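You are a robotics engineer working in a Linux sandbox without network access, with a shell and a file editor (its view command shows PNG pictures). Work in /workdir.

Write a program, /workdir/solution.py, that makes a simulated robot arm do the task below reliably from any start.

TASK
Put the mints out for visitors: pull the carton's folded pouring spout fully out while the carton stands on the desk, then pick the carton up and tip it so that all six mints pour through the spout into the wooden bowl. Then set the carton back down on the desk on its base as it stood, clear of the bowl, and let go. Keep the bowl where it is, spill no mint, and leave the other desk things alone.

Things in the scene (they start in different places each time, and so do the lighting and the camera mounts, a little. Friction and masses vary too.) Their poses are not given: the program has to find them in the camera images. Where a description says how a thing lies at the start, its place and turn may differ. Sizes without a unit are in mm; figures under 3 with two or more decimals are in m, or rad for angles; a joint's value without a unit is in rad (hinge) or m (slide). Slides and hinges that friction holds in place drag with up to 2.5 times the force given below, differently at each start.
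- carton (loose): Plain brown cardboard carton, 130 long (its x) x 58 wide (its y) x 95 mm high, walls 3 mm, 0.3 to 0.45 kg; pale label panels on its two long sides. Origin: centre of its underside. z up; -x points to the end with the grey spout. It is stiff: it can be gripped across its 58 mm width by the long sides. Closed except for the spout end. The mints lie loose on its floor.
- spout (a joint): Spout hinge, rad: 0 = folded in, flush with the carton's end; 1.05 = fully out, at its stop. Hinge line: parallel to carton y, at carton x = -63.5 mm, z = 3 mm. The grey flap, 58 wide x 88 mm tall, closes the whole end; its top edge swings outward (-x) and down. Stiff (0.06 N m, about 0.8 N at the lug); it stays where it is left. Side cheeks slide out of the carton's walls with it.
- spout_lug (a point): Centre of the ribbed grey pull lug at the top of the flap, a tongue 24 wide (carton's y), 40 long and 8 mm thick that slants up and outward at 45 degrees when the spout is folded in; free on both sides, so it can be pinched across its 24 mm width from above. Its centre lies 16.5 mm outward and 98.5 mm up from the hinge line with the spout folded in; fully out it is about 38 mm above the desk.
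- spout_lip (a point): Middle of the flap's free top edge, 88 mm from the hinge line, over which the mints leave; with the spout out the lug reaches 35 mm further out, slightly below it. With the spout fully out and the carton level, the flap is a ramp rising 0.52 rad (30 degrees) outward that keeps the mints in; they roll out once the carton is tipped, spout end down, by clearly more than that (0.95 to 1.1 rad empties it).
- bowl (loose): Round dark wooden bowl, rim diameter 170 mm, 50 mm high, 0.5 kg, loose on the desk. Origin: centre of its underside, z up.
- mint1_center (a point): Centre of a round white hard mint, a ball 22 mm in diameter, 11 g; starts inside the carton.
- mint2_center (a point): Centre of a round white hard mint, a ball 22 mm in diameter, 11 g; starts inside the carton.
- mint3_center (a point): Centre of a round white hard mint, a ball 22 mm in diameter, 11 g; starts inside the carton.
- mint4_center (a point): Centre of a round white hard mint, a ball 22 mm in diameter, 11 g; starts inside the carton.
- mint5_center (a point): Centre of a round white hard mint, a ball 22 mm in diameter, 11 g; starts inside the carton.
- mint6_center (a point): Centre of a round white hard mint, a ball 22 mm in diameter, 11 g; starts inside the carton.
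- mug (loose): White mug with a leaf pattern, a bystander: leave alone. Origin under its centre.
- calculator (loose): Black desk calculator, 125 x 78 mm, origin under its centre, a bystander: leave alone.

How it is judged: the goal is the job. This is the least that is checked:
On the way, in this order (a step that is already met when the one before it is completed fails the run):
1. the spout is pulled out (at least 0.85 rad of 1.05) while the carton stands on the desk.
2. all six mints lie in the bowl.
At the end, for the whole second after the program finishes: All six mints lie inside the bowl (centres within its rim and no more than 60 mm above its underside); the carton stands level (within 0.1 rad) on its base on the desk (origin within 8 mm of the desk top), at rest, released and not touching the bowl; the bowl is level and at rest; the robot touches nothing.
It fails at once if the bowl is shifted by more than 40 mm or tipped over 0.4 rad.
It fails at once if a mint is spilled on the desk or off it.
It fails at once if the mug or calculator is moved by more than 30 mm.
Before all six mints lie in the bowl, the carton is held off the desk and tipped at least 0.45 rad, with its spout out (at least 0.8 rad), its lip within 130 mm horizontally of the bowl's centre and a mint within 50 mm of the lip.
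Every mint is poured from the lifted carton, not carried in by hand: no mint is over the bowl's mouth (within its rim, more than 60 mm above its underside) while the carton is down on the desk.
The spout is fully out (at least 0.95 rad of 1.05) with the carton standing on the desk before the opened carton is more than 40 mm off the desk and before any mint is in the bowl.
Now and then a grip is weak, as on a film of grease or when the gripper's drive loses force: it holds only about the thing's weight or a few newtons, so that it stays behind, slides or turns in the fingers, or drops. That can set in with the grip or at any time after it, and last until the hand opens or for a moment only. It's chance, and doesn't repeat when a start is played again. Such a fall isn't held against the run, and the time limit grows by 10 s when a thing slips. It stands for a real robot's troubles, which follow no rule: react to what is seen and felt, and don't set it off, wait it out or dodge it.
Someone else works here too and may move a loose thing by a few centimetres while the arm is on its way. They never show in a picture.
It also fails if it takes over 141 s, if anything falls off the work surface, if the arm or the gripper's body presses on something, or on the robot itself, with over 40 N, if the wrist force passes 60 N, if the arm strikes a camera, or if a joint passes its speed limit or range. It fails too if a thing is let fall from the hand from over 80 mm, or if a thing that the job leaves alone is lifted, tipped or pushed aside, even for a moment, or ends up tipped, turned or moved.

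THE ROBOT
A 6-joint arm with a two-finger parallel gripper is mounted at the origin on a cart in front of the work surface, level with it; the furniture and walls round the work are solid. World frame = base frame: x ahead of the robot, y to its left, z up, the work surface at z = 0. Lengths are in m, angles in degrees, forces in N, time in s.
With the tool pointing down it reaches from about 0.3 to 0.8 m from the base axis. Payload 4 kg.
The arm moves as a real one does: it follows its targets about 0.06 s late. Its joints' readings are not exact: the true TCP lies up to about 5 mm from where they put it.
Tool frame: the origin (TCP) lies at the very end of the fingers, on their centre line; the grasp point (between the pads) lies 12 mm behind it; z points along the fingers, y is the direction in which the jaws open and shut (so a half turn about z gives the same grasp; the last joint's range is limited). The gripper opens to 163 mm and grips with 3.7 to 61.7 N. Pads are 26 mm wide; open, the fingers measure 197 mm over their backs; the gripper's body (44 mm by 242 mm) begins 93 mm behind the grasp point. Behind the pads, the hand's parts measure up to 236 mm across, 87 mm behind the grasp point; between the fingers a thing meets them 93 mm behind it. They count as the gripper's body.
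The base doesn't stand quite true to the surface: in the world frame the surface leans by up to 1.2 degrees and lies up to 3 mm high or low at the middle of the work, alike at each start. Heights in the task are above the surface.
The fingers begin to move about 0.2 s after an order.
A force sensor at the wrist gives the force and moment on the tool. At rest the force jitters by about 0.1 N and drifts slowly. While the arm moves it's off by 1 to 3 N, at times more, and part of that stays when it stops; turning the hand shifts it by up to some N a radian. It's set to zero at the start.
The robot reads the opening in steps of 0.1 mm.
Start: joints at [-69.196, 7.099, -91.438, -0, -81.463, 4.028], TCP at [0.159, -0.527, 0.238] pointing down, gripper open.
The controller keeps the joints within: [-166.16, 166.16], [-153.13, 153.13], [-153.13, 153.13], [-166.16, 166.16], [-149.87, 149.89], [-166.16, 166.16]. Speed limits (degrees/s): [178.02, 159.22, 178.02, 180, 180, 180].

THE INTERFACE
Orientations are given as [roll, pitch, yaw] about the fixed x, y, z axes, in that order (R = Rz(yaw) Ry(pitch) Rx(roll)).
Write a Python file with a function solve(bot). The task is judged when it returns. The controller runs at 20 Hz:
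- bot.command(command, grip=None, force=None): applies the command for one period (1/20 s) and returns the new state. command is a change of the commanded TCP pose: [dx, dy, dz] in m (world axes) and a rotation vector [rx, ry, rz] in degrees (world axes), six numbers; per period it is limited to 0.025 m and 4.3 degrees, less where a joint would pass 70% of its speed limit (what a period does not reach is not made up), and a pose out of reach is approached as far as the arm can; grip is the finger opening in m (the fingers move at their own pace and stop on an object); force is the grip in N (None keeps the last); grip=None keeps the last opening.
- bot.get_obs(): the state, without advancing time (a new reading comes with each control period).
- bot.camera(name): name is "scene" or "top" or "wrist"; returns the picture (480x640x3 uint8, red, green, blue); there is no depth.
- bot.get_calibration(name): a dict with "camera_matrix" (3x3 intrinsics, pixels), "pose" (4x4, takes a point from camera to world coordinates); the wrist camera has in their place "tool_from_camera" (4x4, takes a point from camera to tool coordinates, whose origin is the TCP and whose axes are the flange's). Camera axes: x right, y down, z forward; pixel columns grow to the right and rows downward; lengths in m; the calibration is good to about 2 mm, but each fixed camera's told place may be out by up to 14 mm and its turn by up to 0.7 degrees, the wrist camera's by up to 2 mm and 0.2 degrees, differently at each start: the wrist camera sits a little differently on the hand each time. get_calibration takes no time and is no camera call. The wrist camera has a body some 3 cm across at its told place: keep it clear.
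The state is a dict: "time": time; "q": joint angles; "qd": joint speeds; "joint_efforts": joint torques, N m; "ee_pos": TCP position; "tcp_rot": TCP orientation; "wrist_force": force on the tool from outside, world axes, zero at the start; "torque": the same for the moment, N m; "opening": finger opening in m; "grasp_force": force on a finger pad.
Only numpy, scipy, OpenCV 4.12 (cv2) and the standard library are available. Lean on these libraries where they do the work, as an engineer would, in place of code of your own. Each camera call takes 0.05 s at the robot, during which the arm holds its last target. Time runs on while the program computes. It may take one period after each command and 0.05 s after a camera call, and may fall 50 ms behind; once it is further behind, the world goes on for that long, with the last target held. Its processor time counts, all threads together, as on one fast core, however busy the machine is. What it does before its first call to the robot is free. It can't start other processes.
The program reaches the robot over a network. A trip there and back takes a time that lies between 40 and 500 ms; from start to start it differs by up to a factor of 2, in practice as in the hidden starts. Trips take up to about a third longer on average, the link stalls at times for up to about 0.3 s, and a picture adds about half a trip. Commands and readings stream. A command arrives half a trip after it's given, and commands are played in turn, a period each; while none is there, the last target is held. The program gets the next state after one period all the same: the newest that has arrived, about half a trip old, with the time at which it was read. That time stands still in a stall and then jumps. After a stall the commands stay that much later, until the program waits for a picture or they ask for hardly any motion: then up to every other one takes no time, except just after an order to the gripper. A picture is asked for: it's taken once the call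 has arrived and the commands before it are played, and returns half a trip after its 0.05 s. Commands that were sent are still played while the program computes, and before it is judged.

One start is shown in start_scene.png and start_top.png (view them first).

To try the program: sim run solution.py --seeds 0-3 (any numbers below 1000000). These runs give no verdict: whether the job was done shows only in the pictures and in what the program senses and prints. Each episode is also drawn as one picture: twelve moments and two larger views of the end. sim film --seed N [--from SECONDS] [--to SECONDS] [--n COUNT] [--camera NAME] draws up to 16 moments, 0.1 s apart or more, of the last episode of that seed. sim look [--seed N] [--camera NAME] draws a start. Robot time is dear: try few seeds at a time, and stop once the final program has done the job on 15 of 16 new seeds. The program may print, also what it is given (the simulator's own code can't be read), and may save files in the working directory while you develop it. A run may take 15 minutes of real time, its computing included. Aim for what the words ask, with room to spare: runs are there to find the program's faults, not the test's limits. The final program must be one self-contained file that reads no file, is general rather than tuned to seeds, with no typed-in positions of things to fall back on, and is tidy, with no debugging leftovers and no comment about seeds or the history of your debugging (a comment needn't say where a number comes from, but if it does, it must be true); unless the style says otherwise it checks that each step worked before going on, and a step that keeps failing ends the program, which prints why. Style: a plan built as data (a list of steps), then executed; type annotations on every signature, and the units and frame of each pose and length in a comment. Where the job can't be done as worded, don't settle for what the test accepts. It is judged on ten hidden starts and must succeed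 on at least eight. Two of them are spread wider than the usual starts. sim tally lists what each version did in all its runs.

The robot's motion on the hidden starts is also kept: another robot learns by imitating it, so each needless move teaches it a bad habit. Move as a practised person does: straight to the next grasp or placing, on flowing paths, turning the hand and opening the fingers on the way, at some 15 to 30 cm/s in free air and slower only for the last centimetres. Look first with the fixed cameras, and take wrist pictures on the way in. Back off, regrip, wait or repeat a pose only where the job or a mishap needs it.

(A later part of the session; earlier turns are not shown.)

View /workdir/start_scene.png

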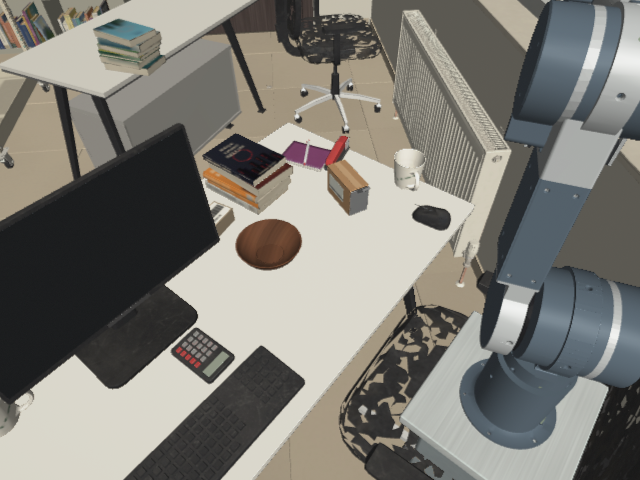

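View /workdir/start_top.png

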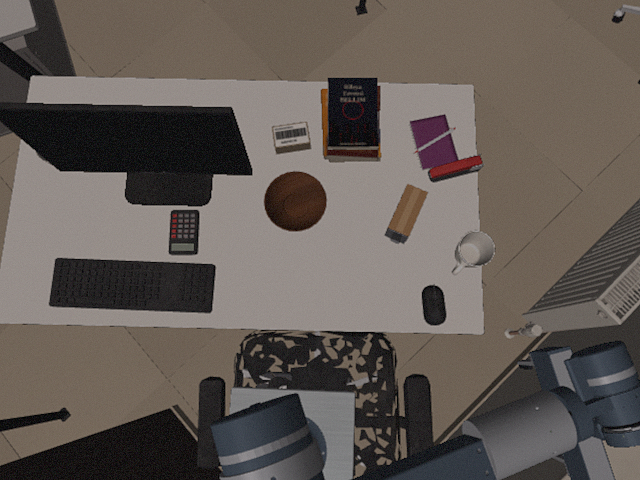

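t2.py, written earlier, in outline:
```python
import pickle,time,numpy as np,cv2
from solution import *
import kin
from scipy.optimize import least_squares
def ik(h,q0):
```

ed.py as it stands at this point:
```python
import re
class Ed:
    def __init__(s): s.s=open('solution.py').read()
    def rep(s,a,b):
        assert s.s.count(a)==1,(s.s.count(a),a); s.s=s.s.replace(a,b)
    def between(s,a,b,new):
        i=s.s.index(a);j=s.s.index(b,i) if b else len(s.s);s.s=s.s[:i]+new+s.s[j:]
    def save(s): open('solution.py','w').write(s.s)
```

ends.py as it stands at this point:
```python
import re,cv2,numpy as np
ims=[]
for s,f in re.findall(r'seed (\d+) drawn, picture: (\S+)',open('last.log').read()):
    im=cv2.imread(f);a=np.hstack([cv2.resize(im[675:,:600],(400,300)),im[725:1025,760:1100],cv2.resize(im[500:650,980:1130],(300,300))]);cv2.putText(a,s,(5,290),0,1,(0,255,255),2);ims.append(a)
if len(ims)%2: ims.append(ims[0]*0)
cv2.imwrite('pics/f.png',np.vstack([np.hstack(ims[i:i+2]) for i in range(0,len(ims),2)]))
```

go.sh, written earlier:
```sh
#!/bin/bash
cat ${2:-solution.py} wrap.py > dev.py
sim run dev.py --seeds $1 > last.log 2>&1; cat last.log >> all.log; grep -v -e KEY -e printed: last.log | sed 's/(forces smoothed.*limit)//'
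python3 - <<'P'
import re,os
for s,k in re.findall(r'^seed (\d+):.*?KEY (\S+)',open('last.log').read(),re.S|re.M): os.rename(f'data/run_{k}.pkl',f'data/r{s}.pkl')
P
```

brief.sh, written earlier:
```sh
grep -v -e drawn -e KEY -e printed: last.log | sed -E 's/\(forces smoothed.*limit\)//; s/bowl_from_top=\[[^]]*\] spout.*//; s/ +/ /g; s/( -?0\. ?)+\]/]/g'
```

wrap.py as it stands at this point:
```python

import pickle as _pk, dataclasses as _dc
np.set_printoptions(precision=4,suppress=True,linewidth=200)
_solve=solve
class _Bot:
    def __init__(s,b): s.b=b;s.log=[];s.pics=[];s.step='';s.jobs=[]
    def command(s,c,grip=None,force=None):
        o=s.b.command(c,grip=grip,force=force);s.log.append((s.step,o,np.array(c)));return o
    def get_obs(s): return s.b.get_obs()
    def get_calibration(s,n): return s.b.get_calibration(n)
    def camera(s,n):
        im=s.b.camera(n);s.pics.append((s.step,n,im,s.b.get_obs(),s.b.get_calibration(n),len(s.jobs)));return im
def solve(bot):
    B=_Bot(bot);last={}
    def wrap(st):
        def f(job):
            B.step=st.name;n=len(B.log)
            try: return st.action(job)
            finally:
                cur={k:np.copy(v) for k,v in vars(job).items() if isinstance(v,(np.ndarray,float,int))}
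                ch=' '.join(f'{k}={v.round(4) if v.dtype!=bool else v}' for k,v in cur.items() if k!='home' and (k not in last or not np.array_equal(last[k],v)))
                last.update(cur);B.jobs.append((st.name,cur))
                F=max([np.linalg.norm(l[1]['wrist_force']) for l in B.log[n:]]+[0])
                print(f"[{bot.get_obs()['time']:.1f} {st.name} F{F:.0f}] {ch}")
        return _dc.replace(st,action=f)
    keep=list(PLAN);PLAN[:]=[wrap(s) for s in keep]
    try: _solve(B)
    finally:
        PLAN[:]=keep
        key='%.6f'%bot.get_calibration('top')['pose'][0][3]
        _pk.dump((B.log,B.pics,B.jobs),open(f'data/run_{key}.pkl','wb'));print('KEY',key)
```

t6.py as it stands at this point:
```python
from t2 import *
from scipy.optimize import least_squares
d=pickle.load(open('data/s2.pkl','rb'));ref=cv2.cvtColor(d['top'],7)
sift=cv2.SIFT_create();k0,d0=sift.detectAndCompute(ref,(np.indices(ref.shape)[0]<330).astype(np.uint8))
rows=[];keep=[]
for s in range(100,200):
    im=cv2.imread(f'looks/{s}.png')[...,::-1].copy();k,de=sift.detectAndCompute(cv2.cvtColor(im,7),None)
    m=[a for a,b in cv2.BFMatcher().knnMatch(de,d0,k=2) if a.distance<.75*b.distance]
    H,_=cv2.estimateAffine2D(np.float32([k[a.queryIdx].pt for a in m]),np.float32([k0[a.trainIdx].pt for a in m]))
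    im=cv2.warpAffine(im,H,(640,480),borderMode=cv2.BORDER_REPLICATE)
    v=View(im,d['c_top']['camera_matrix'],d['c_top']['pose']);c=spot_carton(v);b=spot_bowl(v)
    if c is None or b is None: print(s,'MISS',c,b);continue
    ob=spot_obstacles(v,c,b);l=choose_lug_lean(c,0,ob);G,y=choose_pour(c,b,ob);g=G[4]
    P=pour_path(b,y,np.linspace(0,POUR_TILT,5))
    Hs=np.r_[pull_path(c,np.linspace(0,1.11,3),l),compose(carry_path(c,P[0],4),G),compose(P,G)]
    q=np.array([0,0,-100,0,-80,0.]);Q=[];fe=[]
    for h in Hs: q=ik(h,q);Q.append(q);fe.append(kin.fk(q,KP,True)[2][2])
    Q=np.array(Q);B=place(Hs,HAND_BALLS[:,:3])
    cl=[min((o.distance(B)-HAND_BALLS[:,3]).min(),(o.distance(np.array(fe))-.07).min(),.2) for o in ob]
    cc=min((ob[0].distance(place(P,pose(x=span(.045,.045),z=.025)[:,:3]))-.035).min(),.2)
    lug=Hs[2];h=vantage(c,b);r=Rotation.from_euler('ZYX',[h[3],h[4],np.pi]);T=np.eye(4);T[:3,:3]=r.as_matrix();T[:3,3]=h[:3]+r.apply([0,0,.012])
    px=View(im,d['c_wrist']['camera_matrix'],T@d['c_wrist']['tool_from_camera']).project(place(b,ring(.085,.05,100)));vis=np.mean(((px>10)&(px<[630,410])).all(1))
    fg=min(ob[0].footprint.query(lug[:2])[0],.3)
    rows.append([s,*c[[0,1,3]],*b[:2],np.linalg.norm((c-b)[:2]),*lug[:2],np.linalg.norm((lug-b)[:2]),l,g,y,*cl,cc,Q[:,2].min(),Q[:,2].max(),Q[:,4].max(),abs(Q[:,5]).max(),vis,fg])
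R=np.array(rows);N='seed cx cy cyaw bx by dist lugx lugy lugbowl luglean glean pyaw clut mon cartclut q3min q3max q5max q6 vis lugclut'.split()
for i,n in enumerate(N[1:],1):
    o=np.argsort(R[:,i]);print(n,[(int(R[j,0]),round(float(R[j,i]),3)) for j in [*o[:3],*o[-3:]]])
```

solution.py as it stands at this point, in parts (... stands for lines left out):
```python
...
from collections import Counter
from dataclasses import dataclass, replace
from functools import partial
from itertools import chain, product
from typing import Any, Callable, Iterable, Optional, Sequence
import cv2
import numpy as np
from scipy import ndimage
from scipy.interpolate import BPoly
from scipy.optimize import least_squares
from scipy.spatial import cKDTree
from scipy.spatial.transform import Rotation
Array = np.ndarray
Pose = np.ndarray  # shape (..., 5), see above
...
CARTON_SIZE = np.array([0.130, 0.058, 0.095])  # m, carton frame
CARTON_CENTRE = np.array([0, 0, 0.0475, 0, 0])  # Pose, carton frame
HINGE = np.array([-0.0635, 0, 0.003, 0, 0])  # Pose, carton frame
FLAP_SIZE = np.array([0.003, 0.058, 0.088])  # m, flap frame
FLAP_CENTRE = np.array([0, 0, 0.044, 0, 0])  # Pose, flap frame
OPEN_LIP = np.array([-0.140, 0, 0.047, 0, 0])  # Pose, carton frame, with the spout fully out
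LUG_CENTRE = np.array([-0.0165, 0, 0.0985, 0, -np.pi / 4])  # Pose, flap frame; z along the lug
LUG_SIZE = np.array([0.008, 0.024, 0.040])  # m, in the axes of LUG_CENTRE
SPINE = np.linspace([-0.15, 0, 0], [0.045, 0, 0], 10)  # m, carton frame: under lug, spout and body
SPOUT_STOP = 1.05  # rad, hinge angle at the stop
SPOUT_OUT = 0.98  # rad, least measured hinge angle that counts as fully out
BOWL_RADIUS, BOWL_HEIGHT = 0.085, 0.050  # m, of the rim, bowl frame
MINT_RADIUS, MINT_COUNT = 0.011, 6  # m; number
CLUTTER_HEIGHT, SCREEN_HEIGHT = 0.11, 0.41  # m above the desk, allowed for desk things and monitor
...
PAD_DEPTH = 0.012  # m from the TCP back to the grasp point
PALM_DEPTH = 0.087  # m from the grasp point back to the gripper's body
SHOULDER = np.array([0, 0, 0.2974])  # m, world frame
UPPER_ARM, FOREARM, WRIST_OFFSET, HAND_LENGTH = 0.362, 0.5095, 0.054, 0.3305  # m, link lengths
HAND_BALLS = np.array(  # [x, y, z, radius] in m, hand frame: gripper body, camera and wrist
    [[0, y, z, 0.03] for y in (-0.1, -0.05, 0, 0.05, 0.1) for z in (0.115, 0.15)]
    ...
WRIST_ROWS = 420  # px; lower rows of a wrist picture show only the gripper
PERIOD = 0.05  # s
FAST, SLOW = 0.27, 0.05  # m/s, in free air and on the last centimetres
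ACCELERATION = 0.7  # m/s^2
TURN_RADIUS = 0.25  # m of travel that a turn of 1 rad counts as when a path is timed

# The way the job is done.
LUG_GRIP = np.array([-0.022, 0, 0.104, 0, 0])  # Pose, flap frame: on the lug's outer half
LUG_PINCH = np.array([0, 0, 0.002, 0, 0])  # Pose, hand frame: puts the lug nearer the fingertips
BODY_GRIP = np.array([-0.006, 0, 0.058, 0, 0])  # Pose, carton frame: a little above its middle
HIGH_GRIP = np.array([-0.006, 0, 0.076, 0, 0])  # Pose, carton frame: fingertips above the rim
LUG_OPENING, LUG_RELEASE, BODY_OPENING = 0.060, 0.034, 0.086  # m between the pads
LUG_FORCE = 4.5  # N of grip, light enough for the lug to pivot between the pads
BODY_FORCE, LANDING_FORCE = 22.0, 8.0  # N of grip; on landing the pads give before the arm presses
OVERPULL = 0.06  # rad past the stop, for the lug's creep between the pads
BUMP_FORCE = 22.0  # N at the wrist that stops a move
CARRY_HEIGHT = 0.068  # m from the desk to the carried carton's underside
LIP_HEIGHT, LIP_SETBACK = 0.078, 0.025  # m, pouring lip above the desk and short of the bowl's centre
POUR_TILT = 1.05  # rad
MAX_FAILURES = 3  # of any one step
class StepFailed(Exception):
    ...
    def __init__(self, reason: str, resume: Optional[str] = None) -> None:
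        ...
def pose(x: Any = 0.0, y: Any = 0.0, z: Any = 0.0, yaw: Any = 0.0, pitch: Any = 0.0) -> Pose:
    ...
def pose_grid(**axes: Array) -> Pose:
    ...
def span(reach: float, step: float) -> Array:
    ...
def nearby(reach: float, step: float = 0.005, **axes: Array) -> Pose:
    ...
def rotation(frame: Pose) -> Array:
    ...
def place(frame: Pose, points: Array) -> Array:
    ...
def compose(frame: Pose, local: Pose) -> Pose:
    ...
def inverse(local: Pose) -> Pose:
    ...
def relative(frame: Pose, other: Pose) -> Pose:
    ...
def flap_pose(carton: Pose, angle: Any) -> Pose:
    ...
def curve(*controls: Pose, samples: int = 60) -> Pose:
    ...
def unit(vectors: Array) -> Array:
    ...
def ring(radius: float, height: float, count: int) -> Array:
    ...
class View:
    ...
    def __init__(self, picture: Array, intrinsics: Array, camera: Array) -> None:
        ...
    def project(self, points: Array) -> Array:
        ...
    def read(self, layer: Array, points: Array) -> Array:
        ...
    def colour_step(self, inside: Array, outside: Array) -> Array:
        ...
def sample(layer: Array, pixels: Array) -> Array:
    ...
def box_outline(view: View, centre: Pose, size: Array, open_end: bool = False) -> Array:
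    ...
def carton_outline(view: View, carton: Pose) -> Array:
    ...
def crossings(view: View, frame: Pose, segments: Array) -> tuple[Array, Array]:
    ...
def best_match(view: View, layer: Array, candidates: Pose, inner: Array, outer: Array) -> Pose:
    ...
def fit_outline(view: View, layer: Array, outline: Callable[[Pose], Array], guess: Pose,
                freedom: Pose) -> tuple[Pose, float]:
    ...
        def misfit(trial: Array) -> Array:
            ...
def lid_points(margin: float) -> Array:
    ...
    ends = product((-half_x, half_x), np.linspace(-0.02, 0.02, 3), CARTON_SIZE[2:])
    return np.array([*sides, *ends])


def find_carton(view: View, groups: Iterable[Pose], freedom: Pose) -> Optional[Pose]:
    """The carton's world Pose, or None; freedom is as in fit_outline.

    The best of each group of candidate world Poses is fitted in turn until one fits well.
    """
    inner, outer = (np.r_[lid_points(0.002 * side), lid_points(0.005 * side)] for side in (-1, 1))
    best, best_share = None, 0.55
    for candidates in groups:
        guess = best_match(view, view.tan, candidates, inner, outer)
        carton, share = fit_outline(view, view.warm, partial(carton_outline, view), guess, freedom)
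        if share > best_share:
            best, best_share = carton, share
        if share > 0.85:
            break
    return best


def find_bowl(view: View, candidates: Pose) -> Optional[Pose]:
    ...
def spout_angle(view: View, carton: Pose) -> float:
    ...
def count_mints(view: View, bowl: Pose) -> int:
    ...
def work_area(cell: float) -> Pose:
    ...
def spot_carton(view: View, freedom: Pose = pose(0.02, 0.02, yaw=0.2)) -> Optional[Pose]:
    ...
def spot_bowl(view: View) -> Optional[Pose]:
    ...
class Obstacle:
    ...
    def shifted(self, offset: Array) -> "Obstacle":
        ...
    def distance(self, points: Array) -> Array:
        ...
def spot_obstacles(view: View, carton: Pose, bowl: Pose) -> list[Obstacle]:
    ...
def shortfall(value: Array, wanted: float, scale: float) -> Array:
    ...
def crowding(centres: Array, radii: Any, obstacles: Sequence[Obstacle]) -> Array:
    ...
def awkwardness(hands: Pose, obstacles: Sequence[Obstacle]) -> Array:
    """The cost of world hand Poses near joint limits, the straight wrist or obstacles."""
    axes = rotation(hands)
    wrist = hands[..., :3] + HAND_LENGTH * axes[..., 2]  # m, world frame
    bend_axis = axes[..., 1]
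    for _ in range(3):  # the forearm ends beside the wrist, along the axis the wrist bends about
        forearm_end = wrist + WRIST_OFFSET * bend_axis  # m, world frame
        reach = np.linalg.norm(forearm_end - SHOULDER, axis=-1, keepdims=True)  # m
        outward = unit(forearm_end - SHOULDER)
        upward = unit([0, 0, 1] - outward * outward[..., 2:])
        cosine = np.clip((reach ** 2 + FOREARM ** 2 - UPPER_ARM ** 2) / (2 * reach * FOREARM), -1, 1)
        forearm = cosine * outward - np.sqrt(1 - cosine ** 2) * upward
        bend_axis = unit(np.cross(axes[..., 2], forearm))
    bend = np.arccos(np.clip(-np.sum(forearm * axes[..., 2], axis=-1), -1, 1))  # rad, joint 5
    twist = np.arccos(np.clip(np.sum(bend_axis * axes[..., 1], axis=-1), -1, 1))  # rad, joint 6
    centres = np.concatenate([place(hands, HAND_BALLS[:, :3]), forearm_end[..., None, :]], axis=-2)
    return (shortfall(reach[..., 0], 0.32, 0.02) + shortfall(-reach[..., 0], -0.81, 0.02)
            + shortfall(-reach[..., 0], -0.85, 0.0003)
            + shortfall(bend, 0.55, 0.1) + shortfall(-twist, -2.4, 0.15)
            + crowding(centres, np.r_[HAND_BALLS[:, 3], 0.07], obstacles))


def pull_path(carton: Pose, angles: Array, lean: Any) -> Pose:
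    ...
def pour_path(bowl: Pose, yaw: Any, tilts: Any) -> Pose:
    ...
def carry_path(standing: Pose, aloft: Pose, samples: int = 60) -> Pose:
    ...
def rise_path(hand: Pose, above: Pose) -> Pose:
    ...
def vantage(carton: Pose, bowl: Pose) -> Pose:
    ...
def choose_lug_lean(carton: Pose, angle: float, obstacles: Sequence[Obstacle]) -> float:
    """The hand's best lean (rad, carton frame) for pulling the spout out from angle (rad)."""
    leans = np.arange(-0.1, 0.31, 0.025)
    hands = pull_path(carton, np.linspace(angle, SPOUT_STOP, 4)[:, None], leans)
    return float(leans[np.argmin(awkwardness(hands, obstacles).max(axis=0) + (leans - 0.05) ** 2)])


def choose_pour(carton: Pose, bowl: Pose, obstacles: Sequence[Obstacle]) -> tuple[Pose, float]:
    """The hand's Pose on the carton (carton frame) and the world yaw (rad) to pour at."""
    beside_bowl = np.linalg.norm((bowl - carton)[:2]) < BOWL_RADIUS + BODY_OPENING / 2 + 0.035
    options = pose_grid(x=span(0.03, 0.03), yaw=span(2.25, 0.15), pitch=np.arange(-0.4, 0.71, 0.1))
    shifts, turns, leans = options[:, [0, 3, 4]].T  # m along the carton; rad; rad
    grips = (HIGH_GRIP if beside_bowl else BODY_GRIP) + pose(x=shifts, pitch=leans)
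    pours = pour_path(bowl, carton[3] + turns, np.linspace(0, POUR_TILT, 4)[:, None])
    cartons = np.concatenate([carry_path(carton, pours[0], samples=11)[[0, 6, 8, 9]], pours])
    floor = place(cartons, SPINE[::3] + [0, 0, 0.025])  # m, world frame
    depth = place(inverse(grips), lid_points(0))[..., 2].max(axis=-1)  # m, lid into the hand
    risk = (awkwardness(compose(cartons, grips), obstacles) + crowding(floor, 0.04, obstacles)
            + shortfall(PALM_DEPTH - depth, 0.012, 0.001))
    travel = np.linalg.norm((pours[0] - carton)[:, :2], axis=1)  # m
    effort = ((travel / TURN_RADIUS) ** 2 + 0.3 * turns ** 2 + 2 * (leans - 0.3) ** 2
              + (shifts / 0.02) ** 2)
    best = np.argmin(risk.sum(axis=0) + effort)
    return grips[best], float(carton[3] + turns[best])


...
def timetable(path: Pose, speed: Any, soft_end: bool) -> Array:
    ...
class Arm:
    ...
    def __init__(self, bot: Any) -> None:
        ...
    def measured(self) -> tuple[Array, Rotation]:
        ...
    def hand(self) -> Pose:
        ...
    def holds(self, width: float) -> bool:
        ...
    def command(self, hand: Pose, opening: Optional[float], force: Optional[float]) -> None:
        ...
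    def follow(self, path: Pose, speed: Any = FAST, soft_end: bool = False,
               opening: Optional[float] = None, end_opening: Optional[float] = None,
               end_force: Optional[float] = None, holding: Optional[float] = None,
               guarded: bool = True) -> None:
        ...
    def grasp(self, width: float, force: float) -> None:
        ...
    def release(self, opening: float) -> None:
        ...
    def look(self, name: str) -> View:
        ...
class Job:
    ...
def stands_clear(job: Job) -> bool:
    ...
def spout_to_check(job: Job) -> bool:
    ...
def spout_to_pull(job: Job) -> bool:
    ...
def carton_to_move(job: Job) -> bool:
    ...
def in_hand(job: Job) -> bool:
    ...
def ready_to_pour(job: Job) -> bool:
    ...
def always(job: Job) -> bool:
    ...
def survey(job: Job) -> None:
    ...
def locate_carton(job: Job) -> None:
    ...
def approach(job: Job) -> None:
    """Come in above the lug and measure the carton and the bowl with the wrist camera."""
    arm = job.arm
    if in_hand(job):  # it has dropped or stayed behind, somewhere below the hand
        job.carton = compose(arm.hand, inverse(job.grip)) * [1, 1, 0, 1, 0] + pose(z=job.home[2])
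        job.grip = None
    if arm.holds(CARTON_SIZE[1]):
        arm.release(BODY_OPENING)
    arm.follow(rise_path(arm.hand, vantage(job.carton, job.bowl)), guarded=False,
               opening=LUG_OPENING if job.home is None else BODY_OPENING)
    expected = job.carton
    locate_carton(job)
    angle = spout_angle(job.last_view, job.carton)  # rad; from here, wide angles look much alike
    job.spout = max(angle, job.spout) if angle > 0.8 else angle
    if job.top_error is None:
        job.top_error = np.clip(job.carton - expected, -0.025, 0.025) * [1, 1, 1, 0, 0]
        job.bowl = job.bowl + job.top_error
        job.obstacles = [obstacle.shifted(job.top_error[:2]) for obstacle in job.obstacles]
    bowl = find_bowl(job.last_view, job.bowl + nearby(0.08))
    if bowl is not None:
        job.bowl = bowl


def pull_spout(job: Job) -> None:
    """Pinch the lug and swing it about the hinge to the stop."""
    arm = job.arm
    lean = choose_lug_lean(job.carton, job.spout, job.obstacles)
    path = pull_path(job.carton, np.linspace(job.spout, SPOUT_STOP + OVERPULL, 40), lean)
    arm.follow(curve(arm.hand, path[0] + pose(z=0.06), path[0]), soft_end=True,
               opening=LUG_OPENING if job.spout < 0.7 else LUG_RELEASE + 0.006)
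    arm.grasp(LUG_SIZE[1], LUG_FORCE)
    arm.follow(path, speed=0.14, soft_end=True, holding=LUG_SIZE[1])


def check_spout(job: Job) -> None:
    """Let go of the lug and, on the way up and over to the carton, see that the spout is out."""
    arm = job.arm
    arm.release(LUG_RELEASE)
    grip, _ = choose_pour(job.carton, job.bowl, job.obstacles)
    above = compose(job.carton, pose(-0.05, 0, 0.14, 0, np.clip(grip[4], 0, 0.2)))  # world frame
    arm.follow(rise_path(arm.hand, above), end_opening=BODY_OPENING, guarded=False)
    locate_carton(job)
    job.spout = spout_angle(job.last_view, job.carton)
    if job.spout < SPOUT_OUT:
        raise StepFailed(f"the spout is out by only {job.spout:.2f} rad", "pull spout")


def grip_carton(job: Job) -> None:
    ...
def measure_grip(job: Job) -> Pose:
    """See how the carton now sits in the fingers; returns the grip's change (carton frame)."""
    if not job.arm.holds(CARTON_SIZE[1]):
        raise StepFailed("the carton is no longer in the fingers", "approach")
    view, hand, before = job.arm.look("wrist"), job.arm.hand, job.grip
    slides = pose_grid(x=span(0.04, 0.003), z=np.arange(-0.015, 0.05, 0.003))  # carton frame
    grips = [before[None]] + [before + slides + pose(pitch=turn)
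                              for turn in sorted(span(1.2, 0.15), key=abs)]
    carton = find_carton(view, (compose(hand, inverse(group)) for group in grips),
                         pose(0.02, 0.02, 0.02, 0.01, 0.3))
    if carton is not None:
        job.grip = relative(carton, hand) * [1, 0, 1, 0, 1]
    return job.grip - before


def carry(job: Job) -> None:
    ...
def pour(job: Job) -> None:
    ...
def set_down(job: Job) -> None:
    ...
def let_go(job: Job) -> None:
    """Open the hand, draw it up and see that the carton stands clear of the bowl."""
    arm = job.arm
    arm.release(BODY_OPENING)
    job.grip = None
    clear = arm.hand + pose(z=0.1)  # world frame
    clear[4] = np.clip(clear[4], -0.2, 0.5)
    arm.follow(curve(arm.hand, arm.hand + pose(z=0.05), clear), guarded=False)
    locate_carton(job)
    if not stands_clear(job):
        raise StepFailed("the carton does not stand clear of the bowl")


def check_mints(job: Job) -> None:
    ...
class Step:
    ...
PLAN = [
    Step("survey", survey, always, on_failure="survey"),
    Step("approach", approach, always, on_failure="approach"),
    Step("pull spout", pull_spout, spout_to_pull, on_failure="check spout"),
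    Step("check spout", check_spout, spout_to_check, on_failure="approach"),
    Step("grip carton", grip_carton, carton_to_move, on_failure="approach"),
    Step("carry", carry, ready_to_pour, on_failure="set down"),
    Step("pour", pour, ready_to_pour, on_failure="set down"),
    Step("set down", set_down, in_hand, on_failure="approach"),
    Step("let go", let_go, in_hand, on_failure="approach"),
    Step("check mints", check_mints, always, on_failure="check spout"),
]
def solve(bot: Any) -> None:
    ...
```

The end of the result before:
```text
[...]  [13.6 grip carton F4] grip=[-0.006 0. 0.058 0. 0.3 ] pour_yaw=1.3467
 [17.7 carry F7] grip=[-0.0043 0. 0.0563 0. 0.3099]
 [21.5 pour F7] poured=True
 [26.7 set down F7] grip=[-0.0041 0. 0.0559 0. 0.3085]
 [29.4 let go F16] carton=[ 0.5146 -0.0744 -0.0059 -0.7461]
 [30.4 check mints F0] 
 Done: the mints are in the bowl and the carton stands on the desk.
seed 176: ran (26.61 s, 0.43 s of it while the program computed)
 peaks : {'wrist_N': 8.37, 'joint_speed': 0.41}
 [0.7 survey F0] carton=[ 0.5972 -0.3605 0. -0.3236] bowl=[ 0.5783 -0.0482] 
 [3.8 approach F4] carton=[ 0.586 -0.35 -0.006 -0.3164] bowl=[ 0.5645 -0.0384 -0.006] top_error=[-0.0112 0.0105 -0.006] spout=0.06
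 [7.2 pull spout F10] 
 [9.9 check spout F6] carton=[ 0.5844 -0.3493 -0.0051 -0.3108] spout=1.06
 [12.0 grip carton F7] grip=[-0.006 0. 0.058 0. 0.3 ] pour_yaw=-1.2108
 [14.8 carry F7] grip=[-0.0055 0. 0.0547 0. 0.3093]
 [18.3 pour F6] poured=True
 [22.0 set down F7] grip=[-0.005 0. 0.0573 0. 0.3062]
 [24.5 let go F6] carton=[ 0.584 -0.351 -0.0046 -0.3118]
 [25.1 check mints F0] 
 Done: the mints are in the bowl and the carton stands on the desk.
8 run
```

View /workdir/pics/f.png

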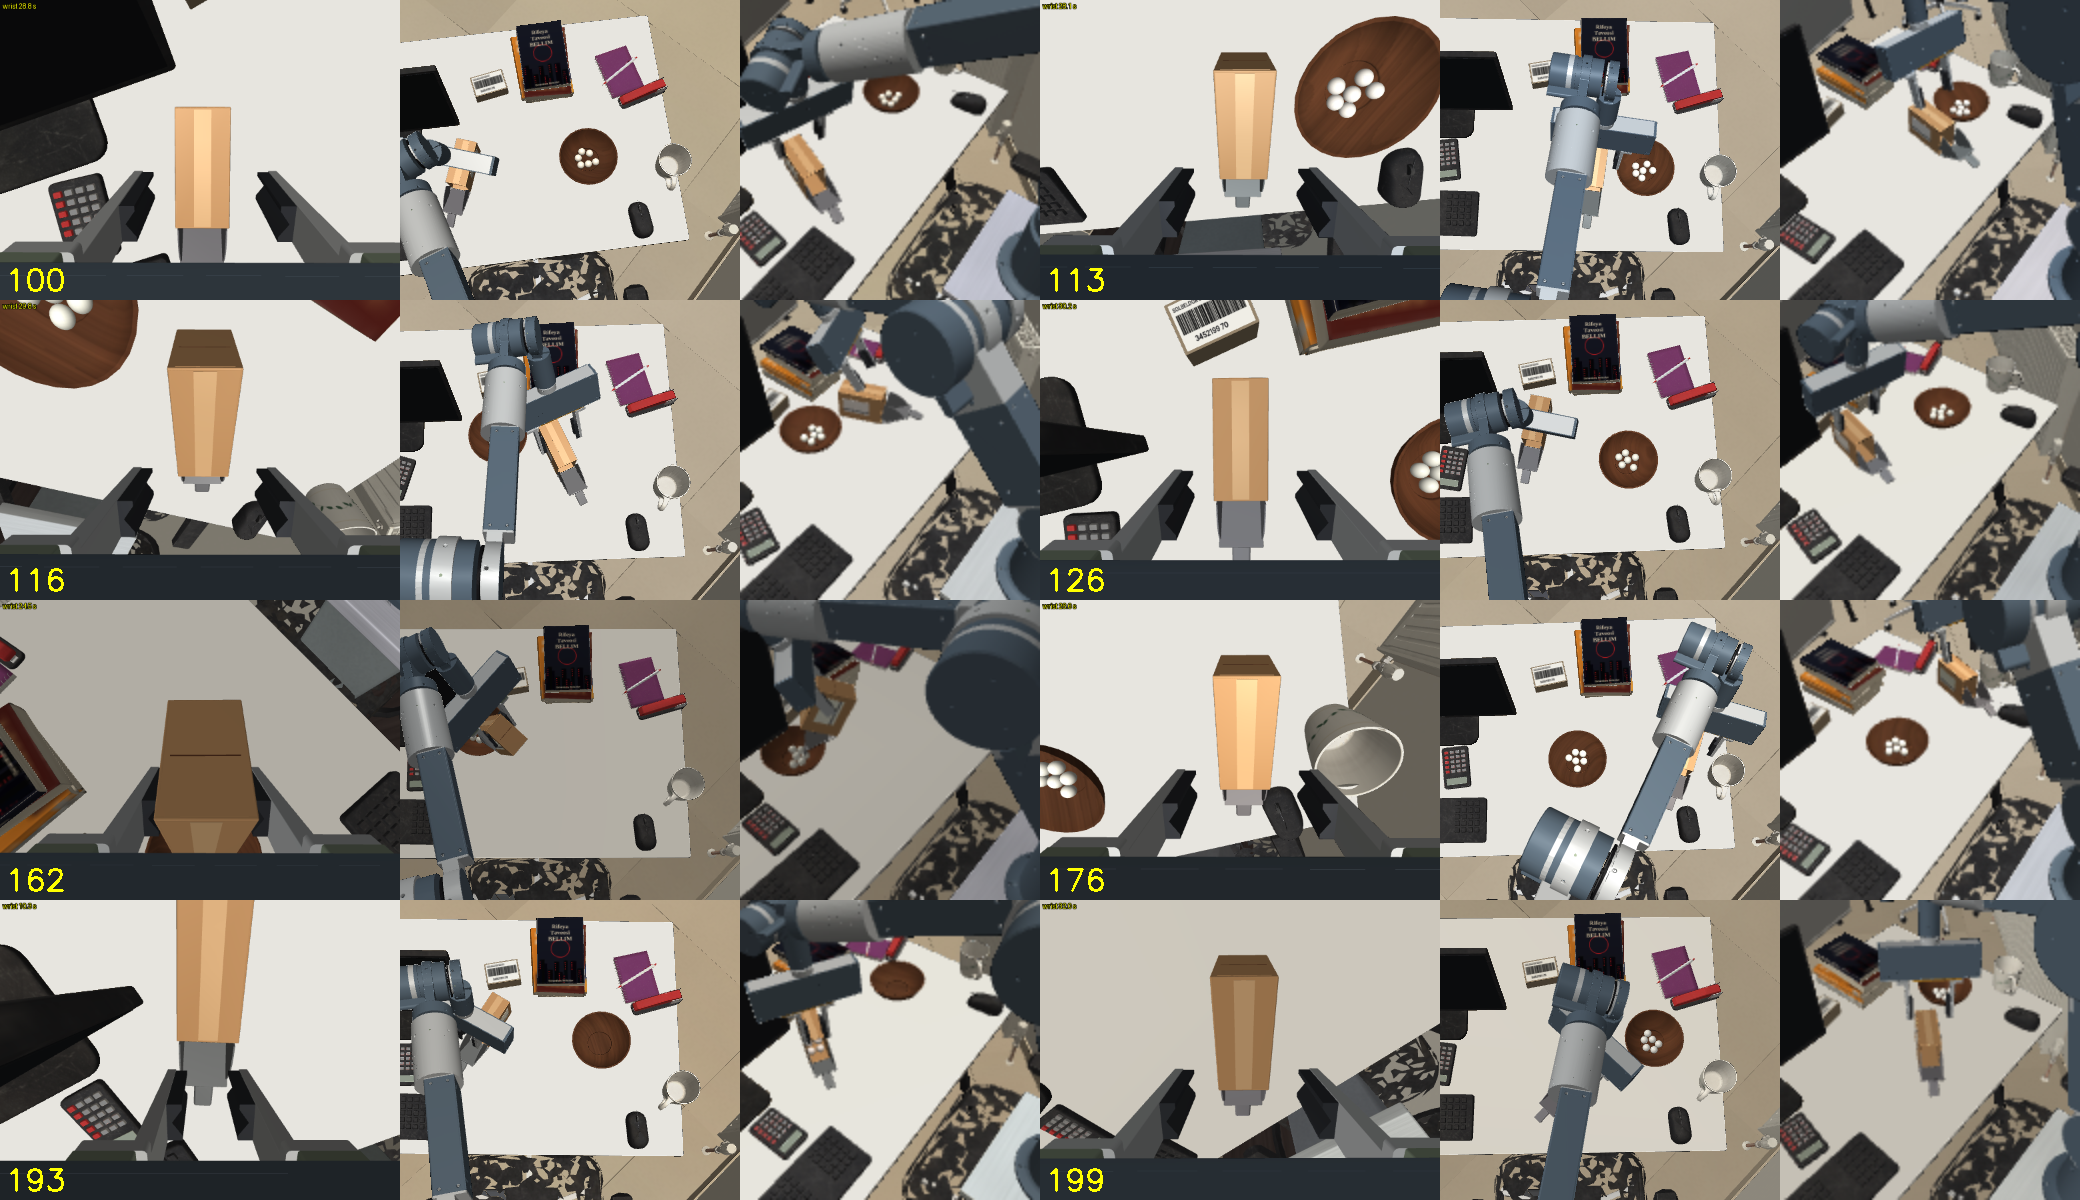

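```bash
cd /workdir; cat > t10.py <<'E'
from t2 import *
for n,b,y,g in (('162 hit',pose(.6732,.1391,-.0098),-2.2296,pose(.0264,0,.0576,0,.708)),('116 ok',pose(.6601,.0419,-.006),-1.5219,pose(-.004,0,.056,0,.6035))):
    h=compose(pour_path(b,y,1.05),g);q=ik(h,np.array([10,20,-70,-20,-80,120.]));x,R,pts=kin.fk(q,KP,True);a=unit(pts[2]-pts[3])
    print(n,q,'W',pts[3],'F',pts[2],'axis',a,'end',pts[3]+.12*a)
E
python3 t10.py; sim film --seed 162 --from 22.0 --to 22.9 --n 4 --camera scene; ls data | grep run_; cp $(ls -t pics/part*|head -1) pics/f.png
```

View /workdir/pics/f.png

```text
162 hit [ 15.413  31.981 -67.742 -11.666 -96.053 143.538] W [0.681 0.149 0.529] F [0.665 0.199 0.518] axis [-0.293  0.935 -0.199] end [0.646 0.261 0.505]
116 ok [ 11.487  27.904 -78.898 -25.818 -78.562 105.093] W [0.657 0.1   0.493] F [0.641 0.146 0.47 ] axis [-0.303  0.857 -0.417] end [0.621 0.203 0.443]
picture: /workdir/pics/part_1_162.png
```

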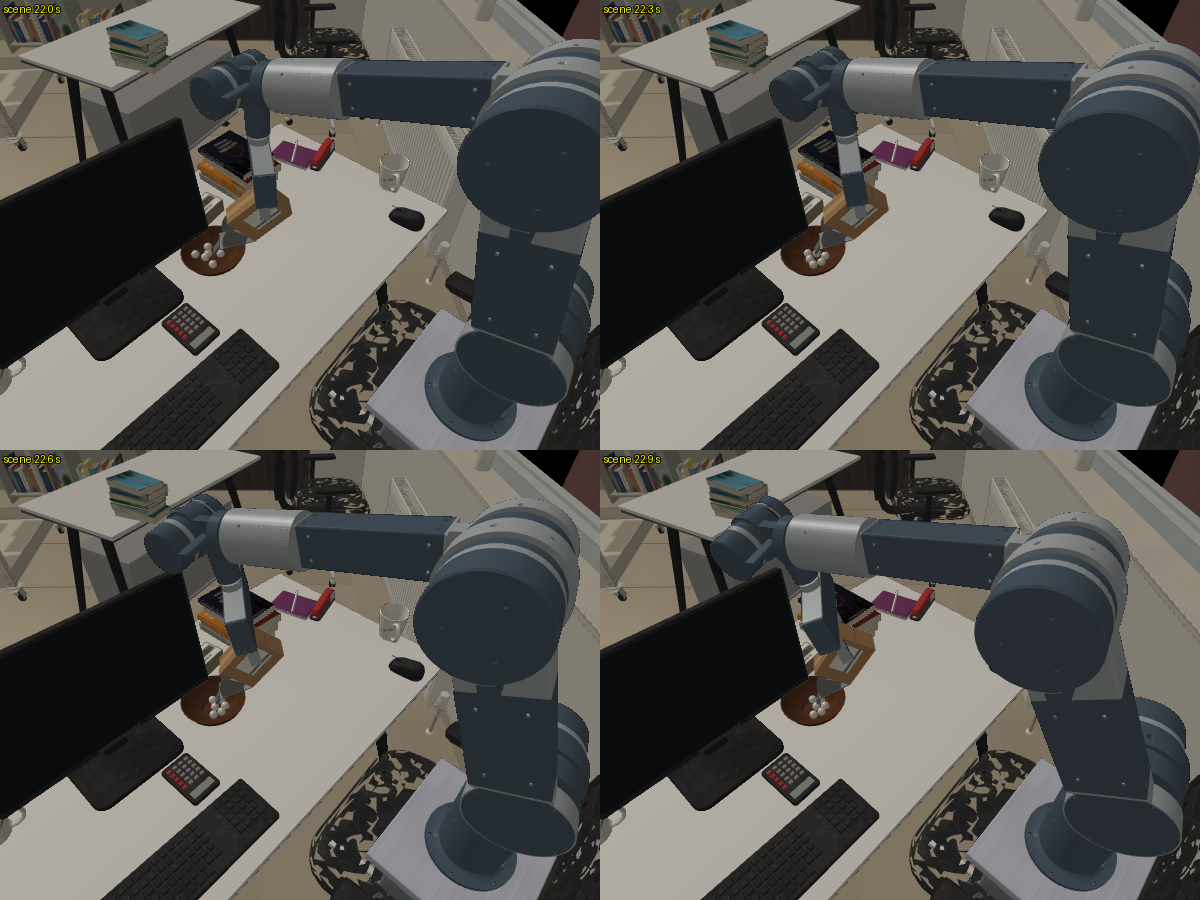

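```bash
cd /workdir; sim film --seed 162 --from 23.3 --to 24.5 --n 6 --camera scene; cp $(ls -t pics/part*|head -1) pics/f.png; ls data; grep -n -e KEY -e "^seed.*:" last.log | cut -c1-60|head -20
```

View /workdir/pics/f.png

```text
picture: /workdir/pics/part_2_162.png
ex.pkl
r0.pkl
r1.pkl
r100.pkl
r126.pkl
r13.pkl
r16.pkl
r162.pkl
r176.pkl
r18.pkl
r193.pkl
r199.pkl
r20.pkl
r3.pkl
r6.pkl
r8.pkl
r9.pkl
s0.pkl
s1.pkl
s10.pkl
s11.pkl
s12.pkl
s13.pkl
s14.pkl
s15.pkl
s16.pkl
s17.pkl
s18.pkl
s19.pkl
s2.pkl
s20.pkl
s21.pkl
s22.pkl
s23.pkl
s3.pkl
s4.pkl
s5.pkl
s6.pkl
s7.pkl
s8.pkl
s9.pkl
1:seed 162: stopped at 24.53 s: the arm or the gripper's bod
16:seed 116: ran (29.83 s, 0.9 s of it while the program com
30:    KEY 0.260927
31:seed 126: ran (30.25 s, 0.56 s of it while the program co
45:    KEY 0.267094
46:seed 193: stopped at 10.29 s: the arm or the gripper's bo
57:seed 113: ran (28.13 s, 1.21 s of it while the program co
71:    KEY 0.270712
72:seed 100: ran (28.84 s, 0.57 s of it while the program co
86:    KEY 0.229043
87:seed 199: ran (31.99 s, 0.95 s of it while the program co
101:    KEY 0.254091
102:seed 176: ran (26.61 s, 0.43 s of it while the program c
116:    KEY 0.274055
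117:seed 100 drawn, picture: /workdir/pics/film_49_100.png
118:seed 113 drawn, picture: /workdir/pics/film_49_113.png
119:seed 116 drawn, picture: /workdir/pics/film_49_116.png
120:seed 126 drawn, picture: /workdir/pics/film_49_126.png
121:seed 162 drawn, picture: /workdir/pics/film_49_162.png
122:seed 176 drawn, picture: /workdir/pics/film_49_176.png
```

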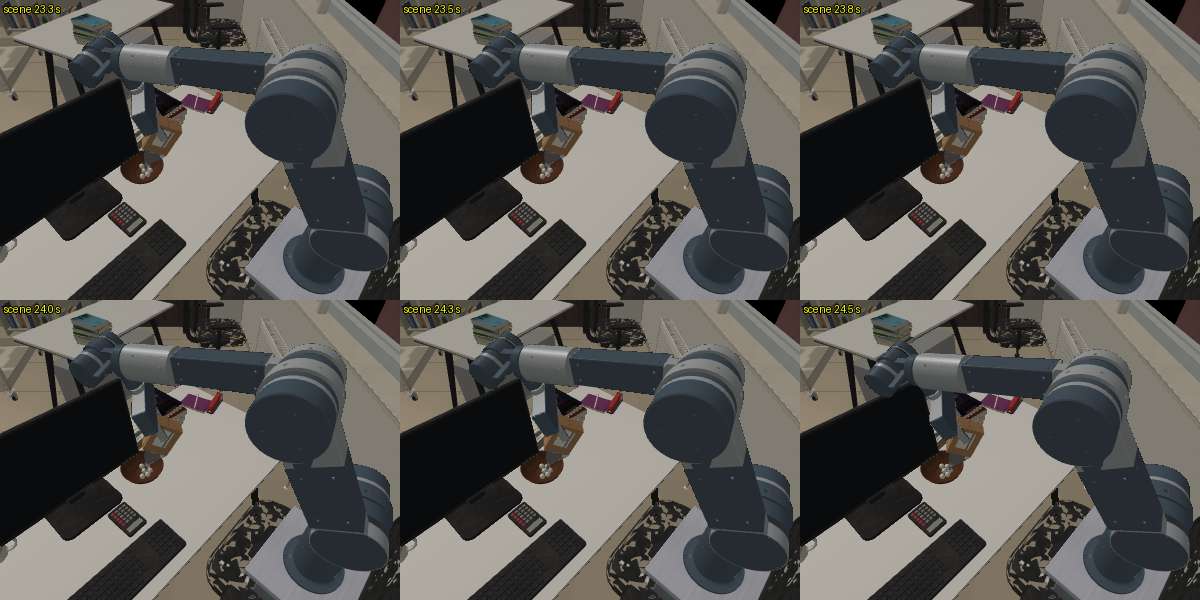

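```bash
cd /workdir; mv data/r162.pkl data/r116.pkl; mv data/r193.pkl data/r113.pkl; python3 - <<'E'
from ed import Ed
e=Ed()
e.rep("    The best of each group of candidate world Poses is fitted in turn until one fits well.\n","    The best of each group of candidate world Poses is fitted in turn, the likeliest group first:\n    a later one counts only if it fits clearly better.\n")
e.rep("    best, best_share = None, 0.55\n","    best, share_needed = None, 0.55\n")
e.rep("        if share > best_share:\n            best, best_share = carton, share\n        if share > 0.85:","        if share > share_needed and abs(carton[4] - guess[4]) < 0.3:\n            best, share_needed = carton, share + 0.15\n        if share_needed > 0.9:")
e.rep("sorted(span(1.2, 0.15), key=abs)","sorted(span(1.05, 0.15), key=abs)")
e.rep("LUG_OPENING, LUG_RELEASE,","OVERLOOK = np.array([-0.05, 0, 0.14, 0, 0])  # Pose, carton frame: the hand sees lid and open spout\nLUG_OPENING, LUG_RELEASE,")
e.rep("    centres = np.concatenate([place(hands, HAND_BALLS[:, :3]), forearm_end[..., None, :]], axis=-2)\n","    housing = np.stack([forearm_end, forearm_end + 0.04 * bend_axis], axis=-2)  # m, world frame\n    centres = np.concatenate([place(hands, HAND_BALLS[:, :3]), housing], axis=-2)  # m, world frame\n")
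e.rep("np.r_[HAND_BALLS[:, 3], 0.07]","np.r_[HAND_BALLS[:, 3], 0.065, 0.06]")
e.rep("def choose_pour(",'''def choose_draw(carton: Pose, obstacles: Sequence[Obstacle]) -> float:
    """How far (m, along its -x) to draw the carton by its lug to make room for the hand over it."""
    draws = np.arange(0, 0.061, 0.02)
    hands = compose(carton, OVERLOOK - pose(x=draws))
    return float(draws[np.argmin(awkwardness(hands, obstacles) + draws / 0.008)])


def overlook(carton: Pose, grip: Pose) -> Pose:
    """World hand Pose(s) over the carton, leaning a little like the grip (carton frame)."""
    return compose(carton, OVERLOOK + pose(pitch=np.clip(grip[..., 4], 0, 0.2)))


def choose_pour(''')
e.rep("    risk = (awkwardness(compose(cartons, grips), obstacles) + crowding(floor, 0.04, obstacles)\n            + shortfall(PALM_DEPTH - depth, 0.012, 0.001))\n",
'''    hands = compose(cartons, grips)
    way_in = (overlook(carton, grips) + hands[0]) / 2
    risk = ((awkwardness(hands, obstacles) + crowding(floor, 0.04, obstacles)).sum(axis=0)
            + awkwardness(way_in, obstacles) + shortfall(PALM_DEPTH - depth, 0.012, 0.0005))
''')
e.rep("risk.sum(axis=0) + effort","risk + effort")
e.rep("np.arange(-0.4, 0.71, 0.1)","np.arange(-0.4, 0.81, 0.1)")
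e.rep('''    above = compose(job.carton, pose(-0.05, 0, 0.14, 0, np.clip(grip[4], 0, 0.2)))  # world frame
    arm.follow(rise_path(arm.hand, above), end_opening=BODY_OPENING, guarded=False)''','''    arm.follow(rise_path(arm.hand, overlook(job.carton, grip)), end_opening=BODY_OPENING,
               guarded=False)''')
e.between("    job.grip = None\n    clear =","    locate_carton(job)\n    if not stands",'''    above, job.grip = overlook(job.carton, job.grip), None
    arm.follow(curve(arm.hand, arm.hand + pose(z=0.04), above), guarded=False)
''')
e.rep("    arm.follow(path, speed=0.14, soft_end=True, holding=LUG_SIZE[1])\n",'''    arm.follow(path, speed=0.14, soft_end=True, holding=LUG_SIZE[1])
    draw = choose_draw(job.carton, job.obstacles)
    if draw > 0:
        drawn = compose(job.carton, pose(x=-draw))  # world frame
        arm.follow(curve(arm.hand, arm.hand + drawn - job.carton), speed=0.1, holding=LUG_SIZE[1])
        job.carton = drawn
''')
e.rep("swing it about the hinge to the stop.","swing it to the stop; draw the carton on by it if the hand needs room.")
e.save()
t=open('wrap.py').read()
t=t.replace("B=_Bot(bot);last={}","B=_Bot(bot);last={};key='%.6f'%bot.get_calibration('top')['pose'][0][3];print('KEY',key)")
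t=t.replace("        key='%.6f'%bot.get_calibration('top')['pose'][0][3]\n","").replace("        _pk.dump((B.log,B.pics,B.jobs),open(f'data/run_{key}.pkl','wb'));print('KEY',key)","        with open(f'data/run_{key}.pkl','wb') as fh: _pk.dump((B.log,B.pics,B.jobs),fh)")
open('wrap.py','w').write(t)
t=open('go.sh').read().replace(": os.rename(",": os.path.exists(f'data/run_{k}.pkl') and os.rename(");open('go.sh','w').write(t)
t=open('t6.py').read().replace("G,y=choose_pour","dr=choose_draw(c,ob);c0=c;c=compose(c,pose(x=-dr));dr and print(s,'draw',dr);G,y=choose_pour").replace("pull_path(c,","pull_path(c0,");open('t6.py','w').write(t)
E
OMP_NUM_THREADS=1 python3 t6.py | grep -E "draw|^mon|^clut|cartclut|^q|pyaw|glean"; ./go.sh 162,193 >/dev/null; sh brief.sh; python3 ends.py
```

View /workdir/pics/f.png

```text
126 draw 0.02
146 draw 0.04
193 draw 0.06
luglean [(146, -0.1), (193, -0.1), (125, -0.05), (161, 0.225), (150, 0.3), (115, 0.3)]
glean [(112, -0.4), (128, -0.4), (126, -0.4), (104, 0.7), (127, 0.7), (162, 0.8)]
pyaw [(162, -2.233), (182, -1.893), (191, -1.875), (168, 1.616), (154, 1.636), (117, 1.694)]
clut [(165, 0.007), (167, 0.007), (177, 0.007), (188, 0.085), (123, 0.089), (147, 0.092)]
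mon [(116, 0.004), (130, 0.009), (193, 0.011), (190, 0.2), (196, 0.2), (199, 0.2)]
cartclut [(133, 0.021), (144, 0.022), (186, 0.024), (181, 0.2), (182, 0.2), (177, 0.2)]
q3min [(168, -133.563), (136, -129.743), (143, -129.581), (115, -103.635), (161, -98.327), (135, -97.651)]
q3max [(146, -94.917), (166, -91.93), (128, -89.999), (111, -37.736), (173, -37.18), (116, -31.526)]
q5max [(150, -69.247), (115, -68.87), (161, -67.079), (126, -35.011), (112, -34.861), (128, -33.932)]
q6 [(132, 88.621), (179, 90.036), (189, 93.877), (191, 135.347), (146, 137.337), (162, 141.645)]
seed 162: ran (33.12 s, 0.84 s of it while the program computed)
 peaks : {'wrist_N': 10.36, 'joint_speed': 0.53}
 [0.7 survey F0] carton=[ 0.5045 -0.133 0. 0.0195] bowl=[0.6633 0.1391] 
 [4.6 approach F4] carton=[ 0.5188 -0.1361 -0.0098 0.0218] bowl=[ 0.6732 0.1391 -0.0098] top_error=[ 0.0143 -0.0031 -0.0098] spout=0.07
 [8.3 pull spout F5] 
 [11.5 check spout F5] carton=[ 0.5159 -0.1357 -0.0054 0.0205] spout=1.04
 [14.2 grip carton F4] grip=[0.024 0. 0.058 0. 0.8 ] pour_yaw=-2.2295
 [18.6 carry F6] grip=[ 0.0264 -0. 0.0572 0. 0.8057]
 [22.4 pour F5] poured=True
 [27.5 set down F7] grip=[ 0.0255 -0. 0.0555 0. 0.7923]
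 [30.6 let go F12] carton=[ 0.5145 -0.1359 -0.0102 0.0216]
 [31.6 check mints F0] 
 Done: the mints are in the bowl and the carton stands on the desk.
seed 193: ran (31.07 s, 0.53 s of it while the program computed)
 peaks : {'wrist_N': 15.51, 'joint_speed': 0.66}
 [0.4 survey F0] carton=[ 0.6751 0.0542 0. -0.5407] bowl=[ 0.6282 -0.2664] 
 [4.7 approach F3] carton=[ 0.6742 0.0729 -0.0083 -0.511] bowl=[ 0.6288 -0.251 -0.0083] top_error=[-0.0009 0.0187 -0.0083] spout=0.05
 [9.0 pull spout F7] carton=[ 0.6218 0.1023 -0.0083 -0.511]
 [11.8 check spout F4] carton=[ 0.6196 0.1018 -0.0066 -0.5082] spout=1.06
 [14.2 grip carton F3] grip=[-0.036 0. 0.058 0. -0.4 ] pour_yaw=1.4418
 [18.1 carry F9] grip=[-0.0367 0. 0.0563 0. -0.4126]
 [21.6 pour F8] poured=True
 [26.2 set down F11] grip=[-0.0383 0. 0.0573 0. -0.4002]
 [28.9 let go F15] carton=[ 0.6172 0.1052 -0.007 -0.5035]
 [29.6 check mints F0] 
 Done: the mints are in the bowl and the carton stands on the desk.
2 run
```

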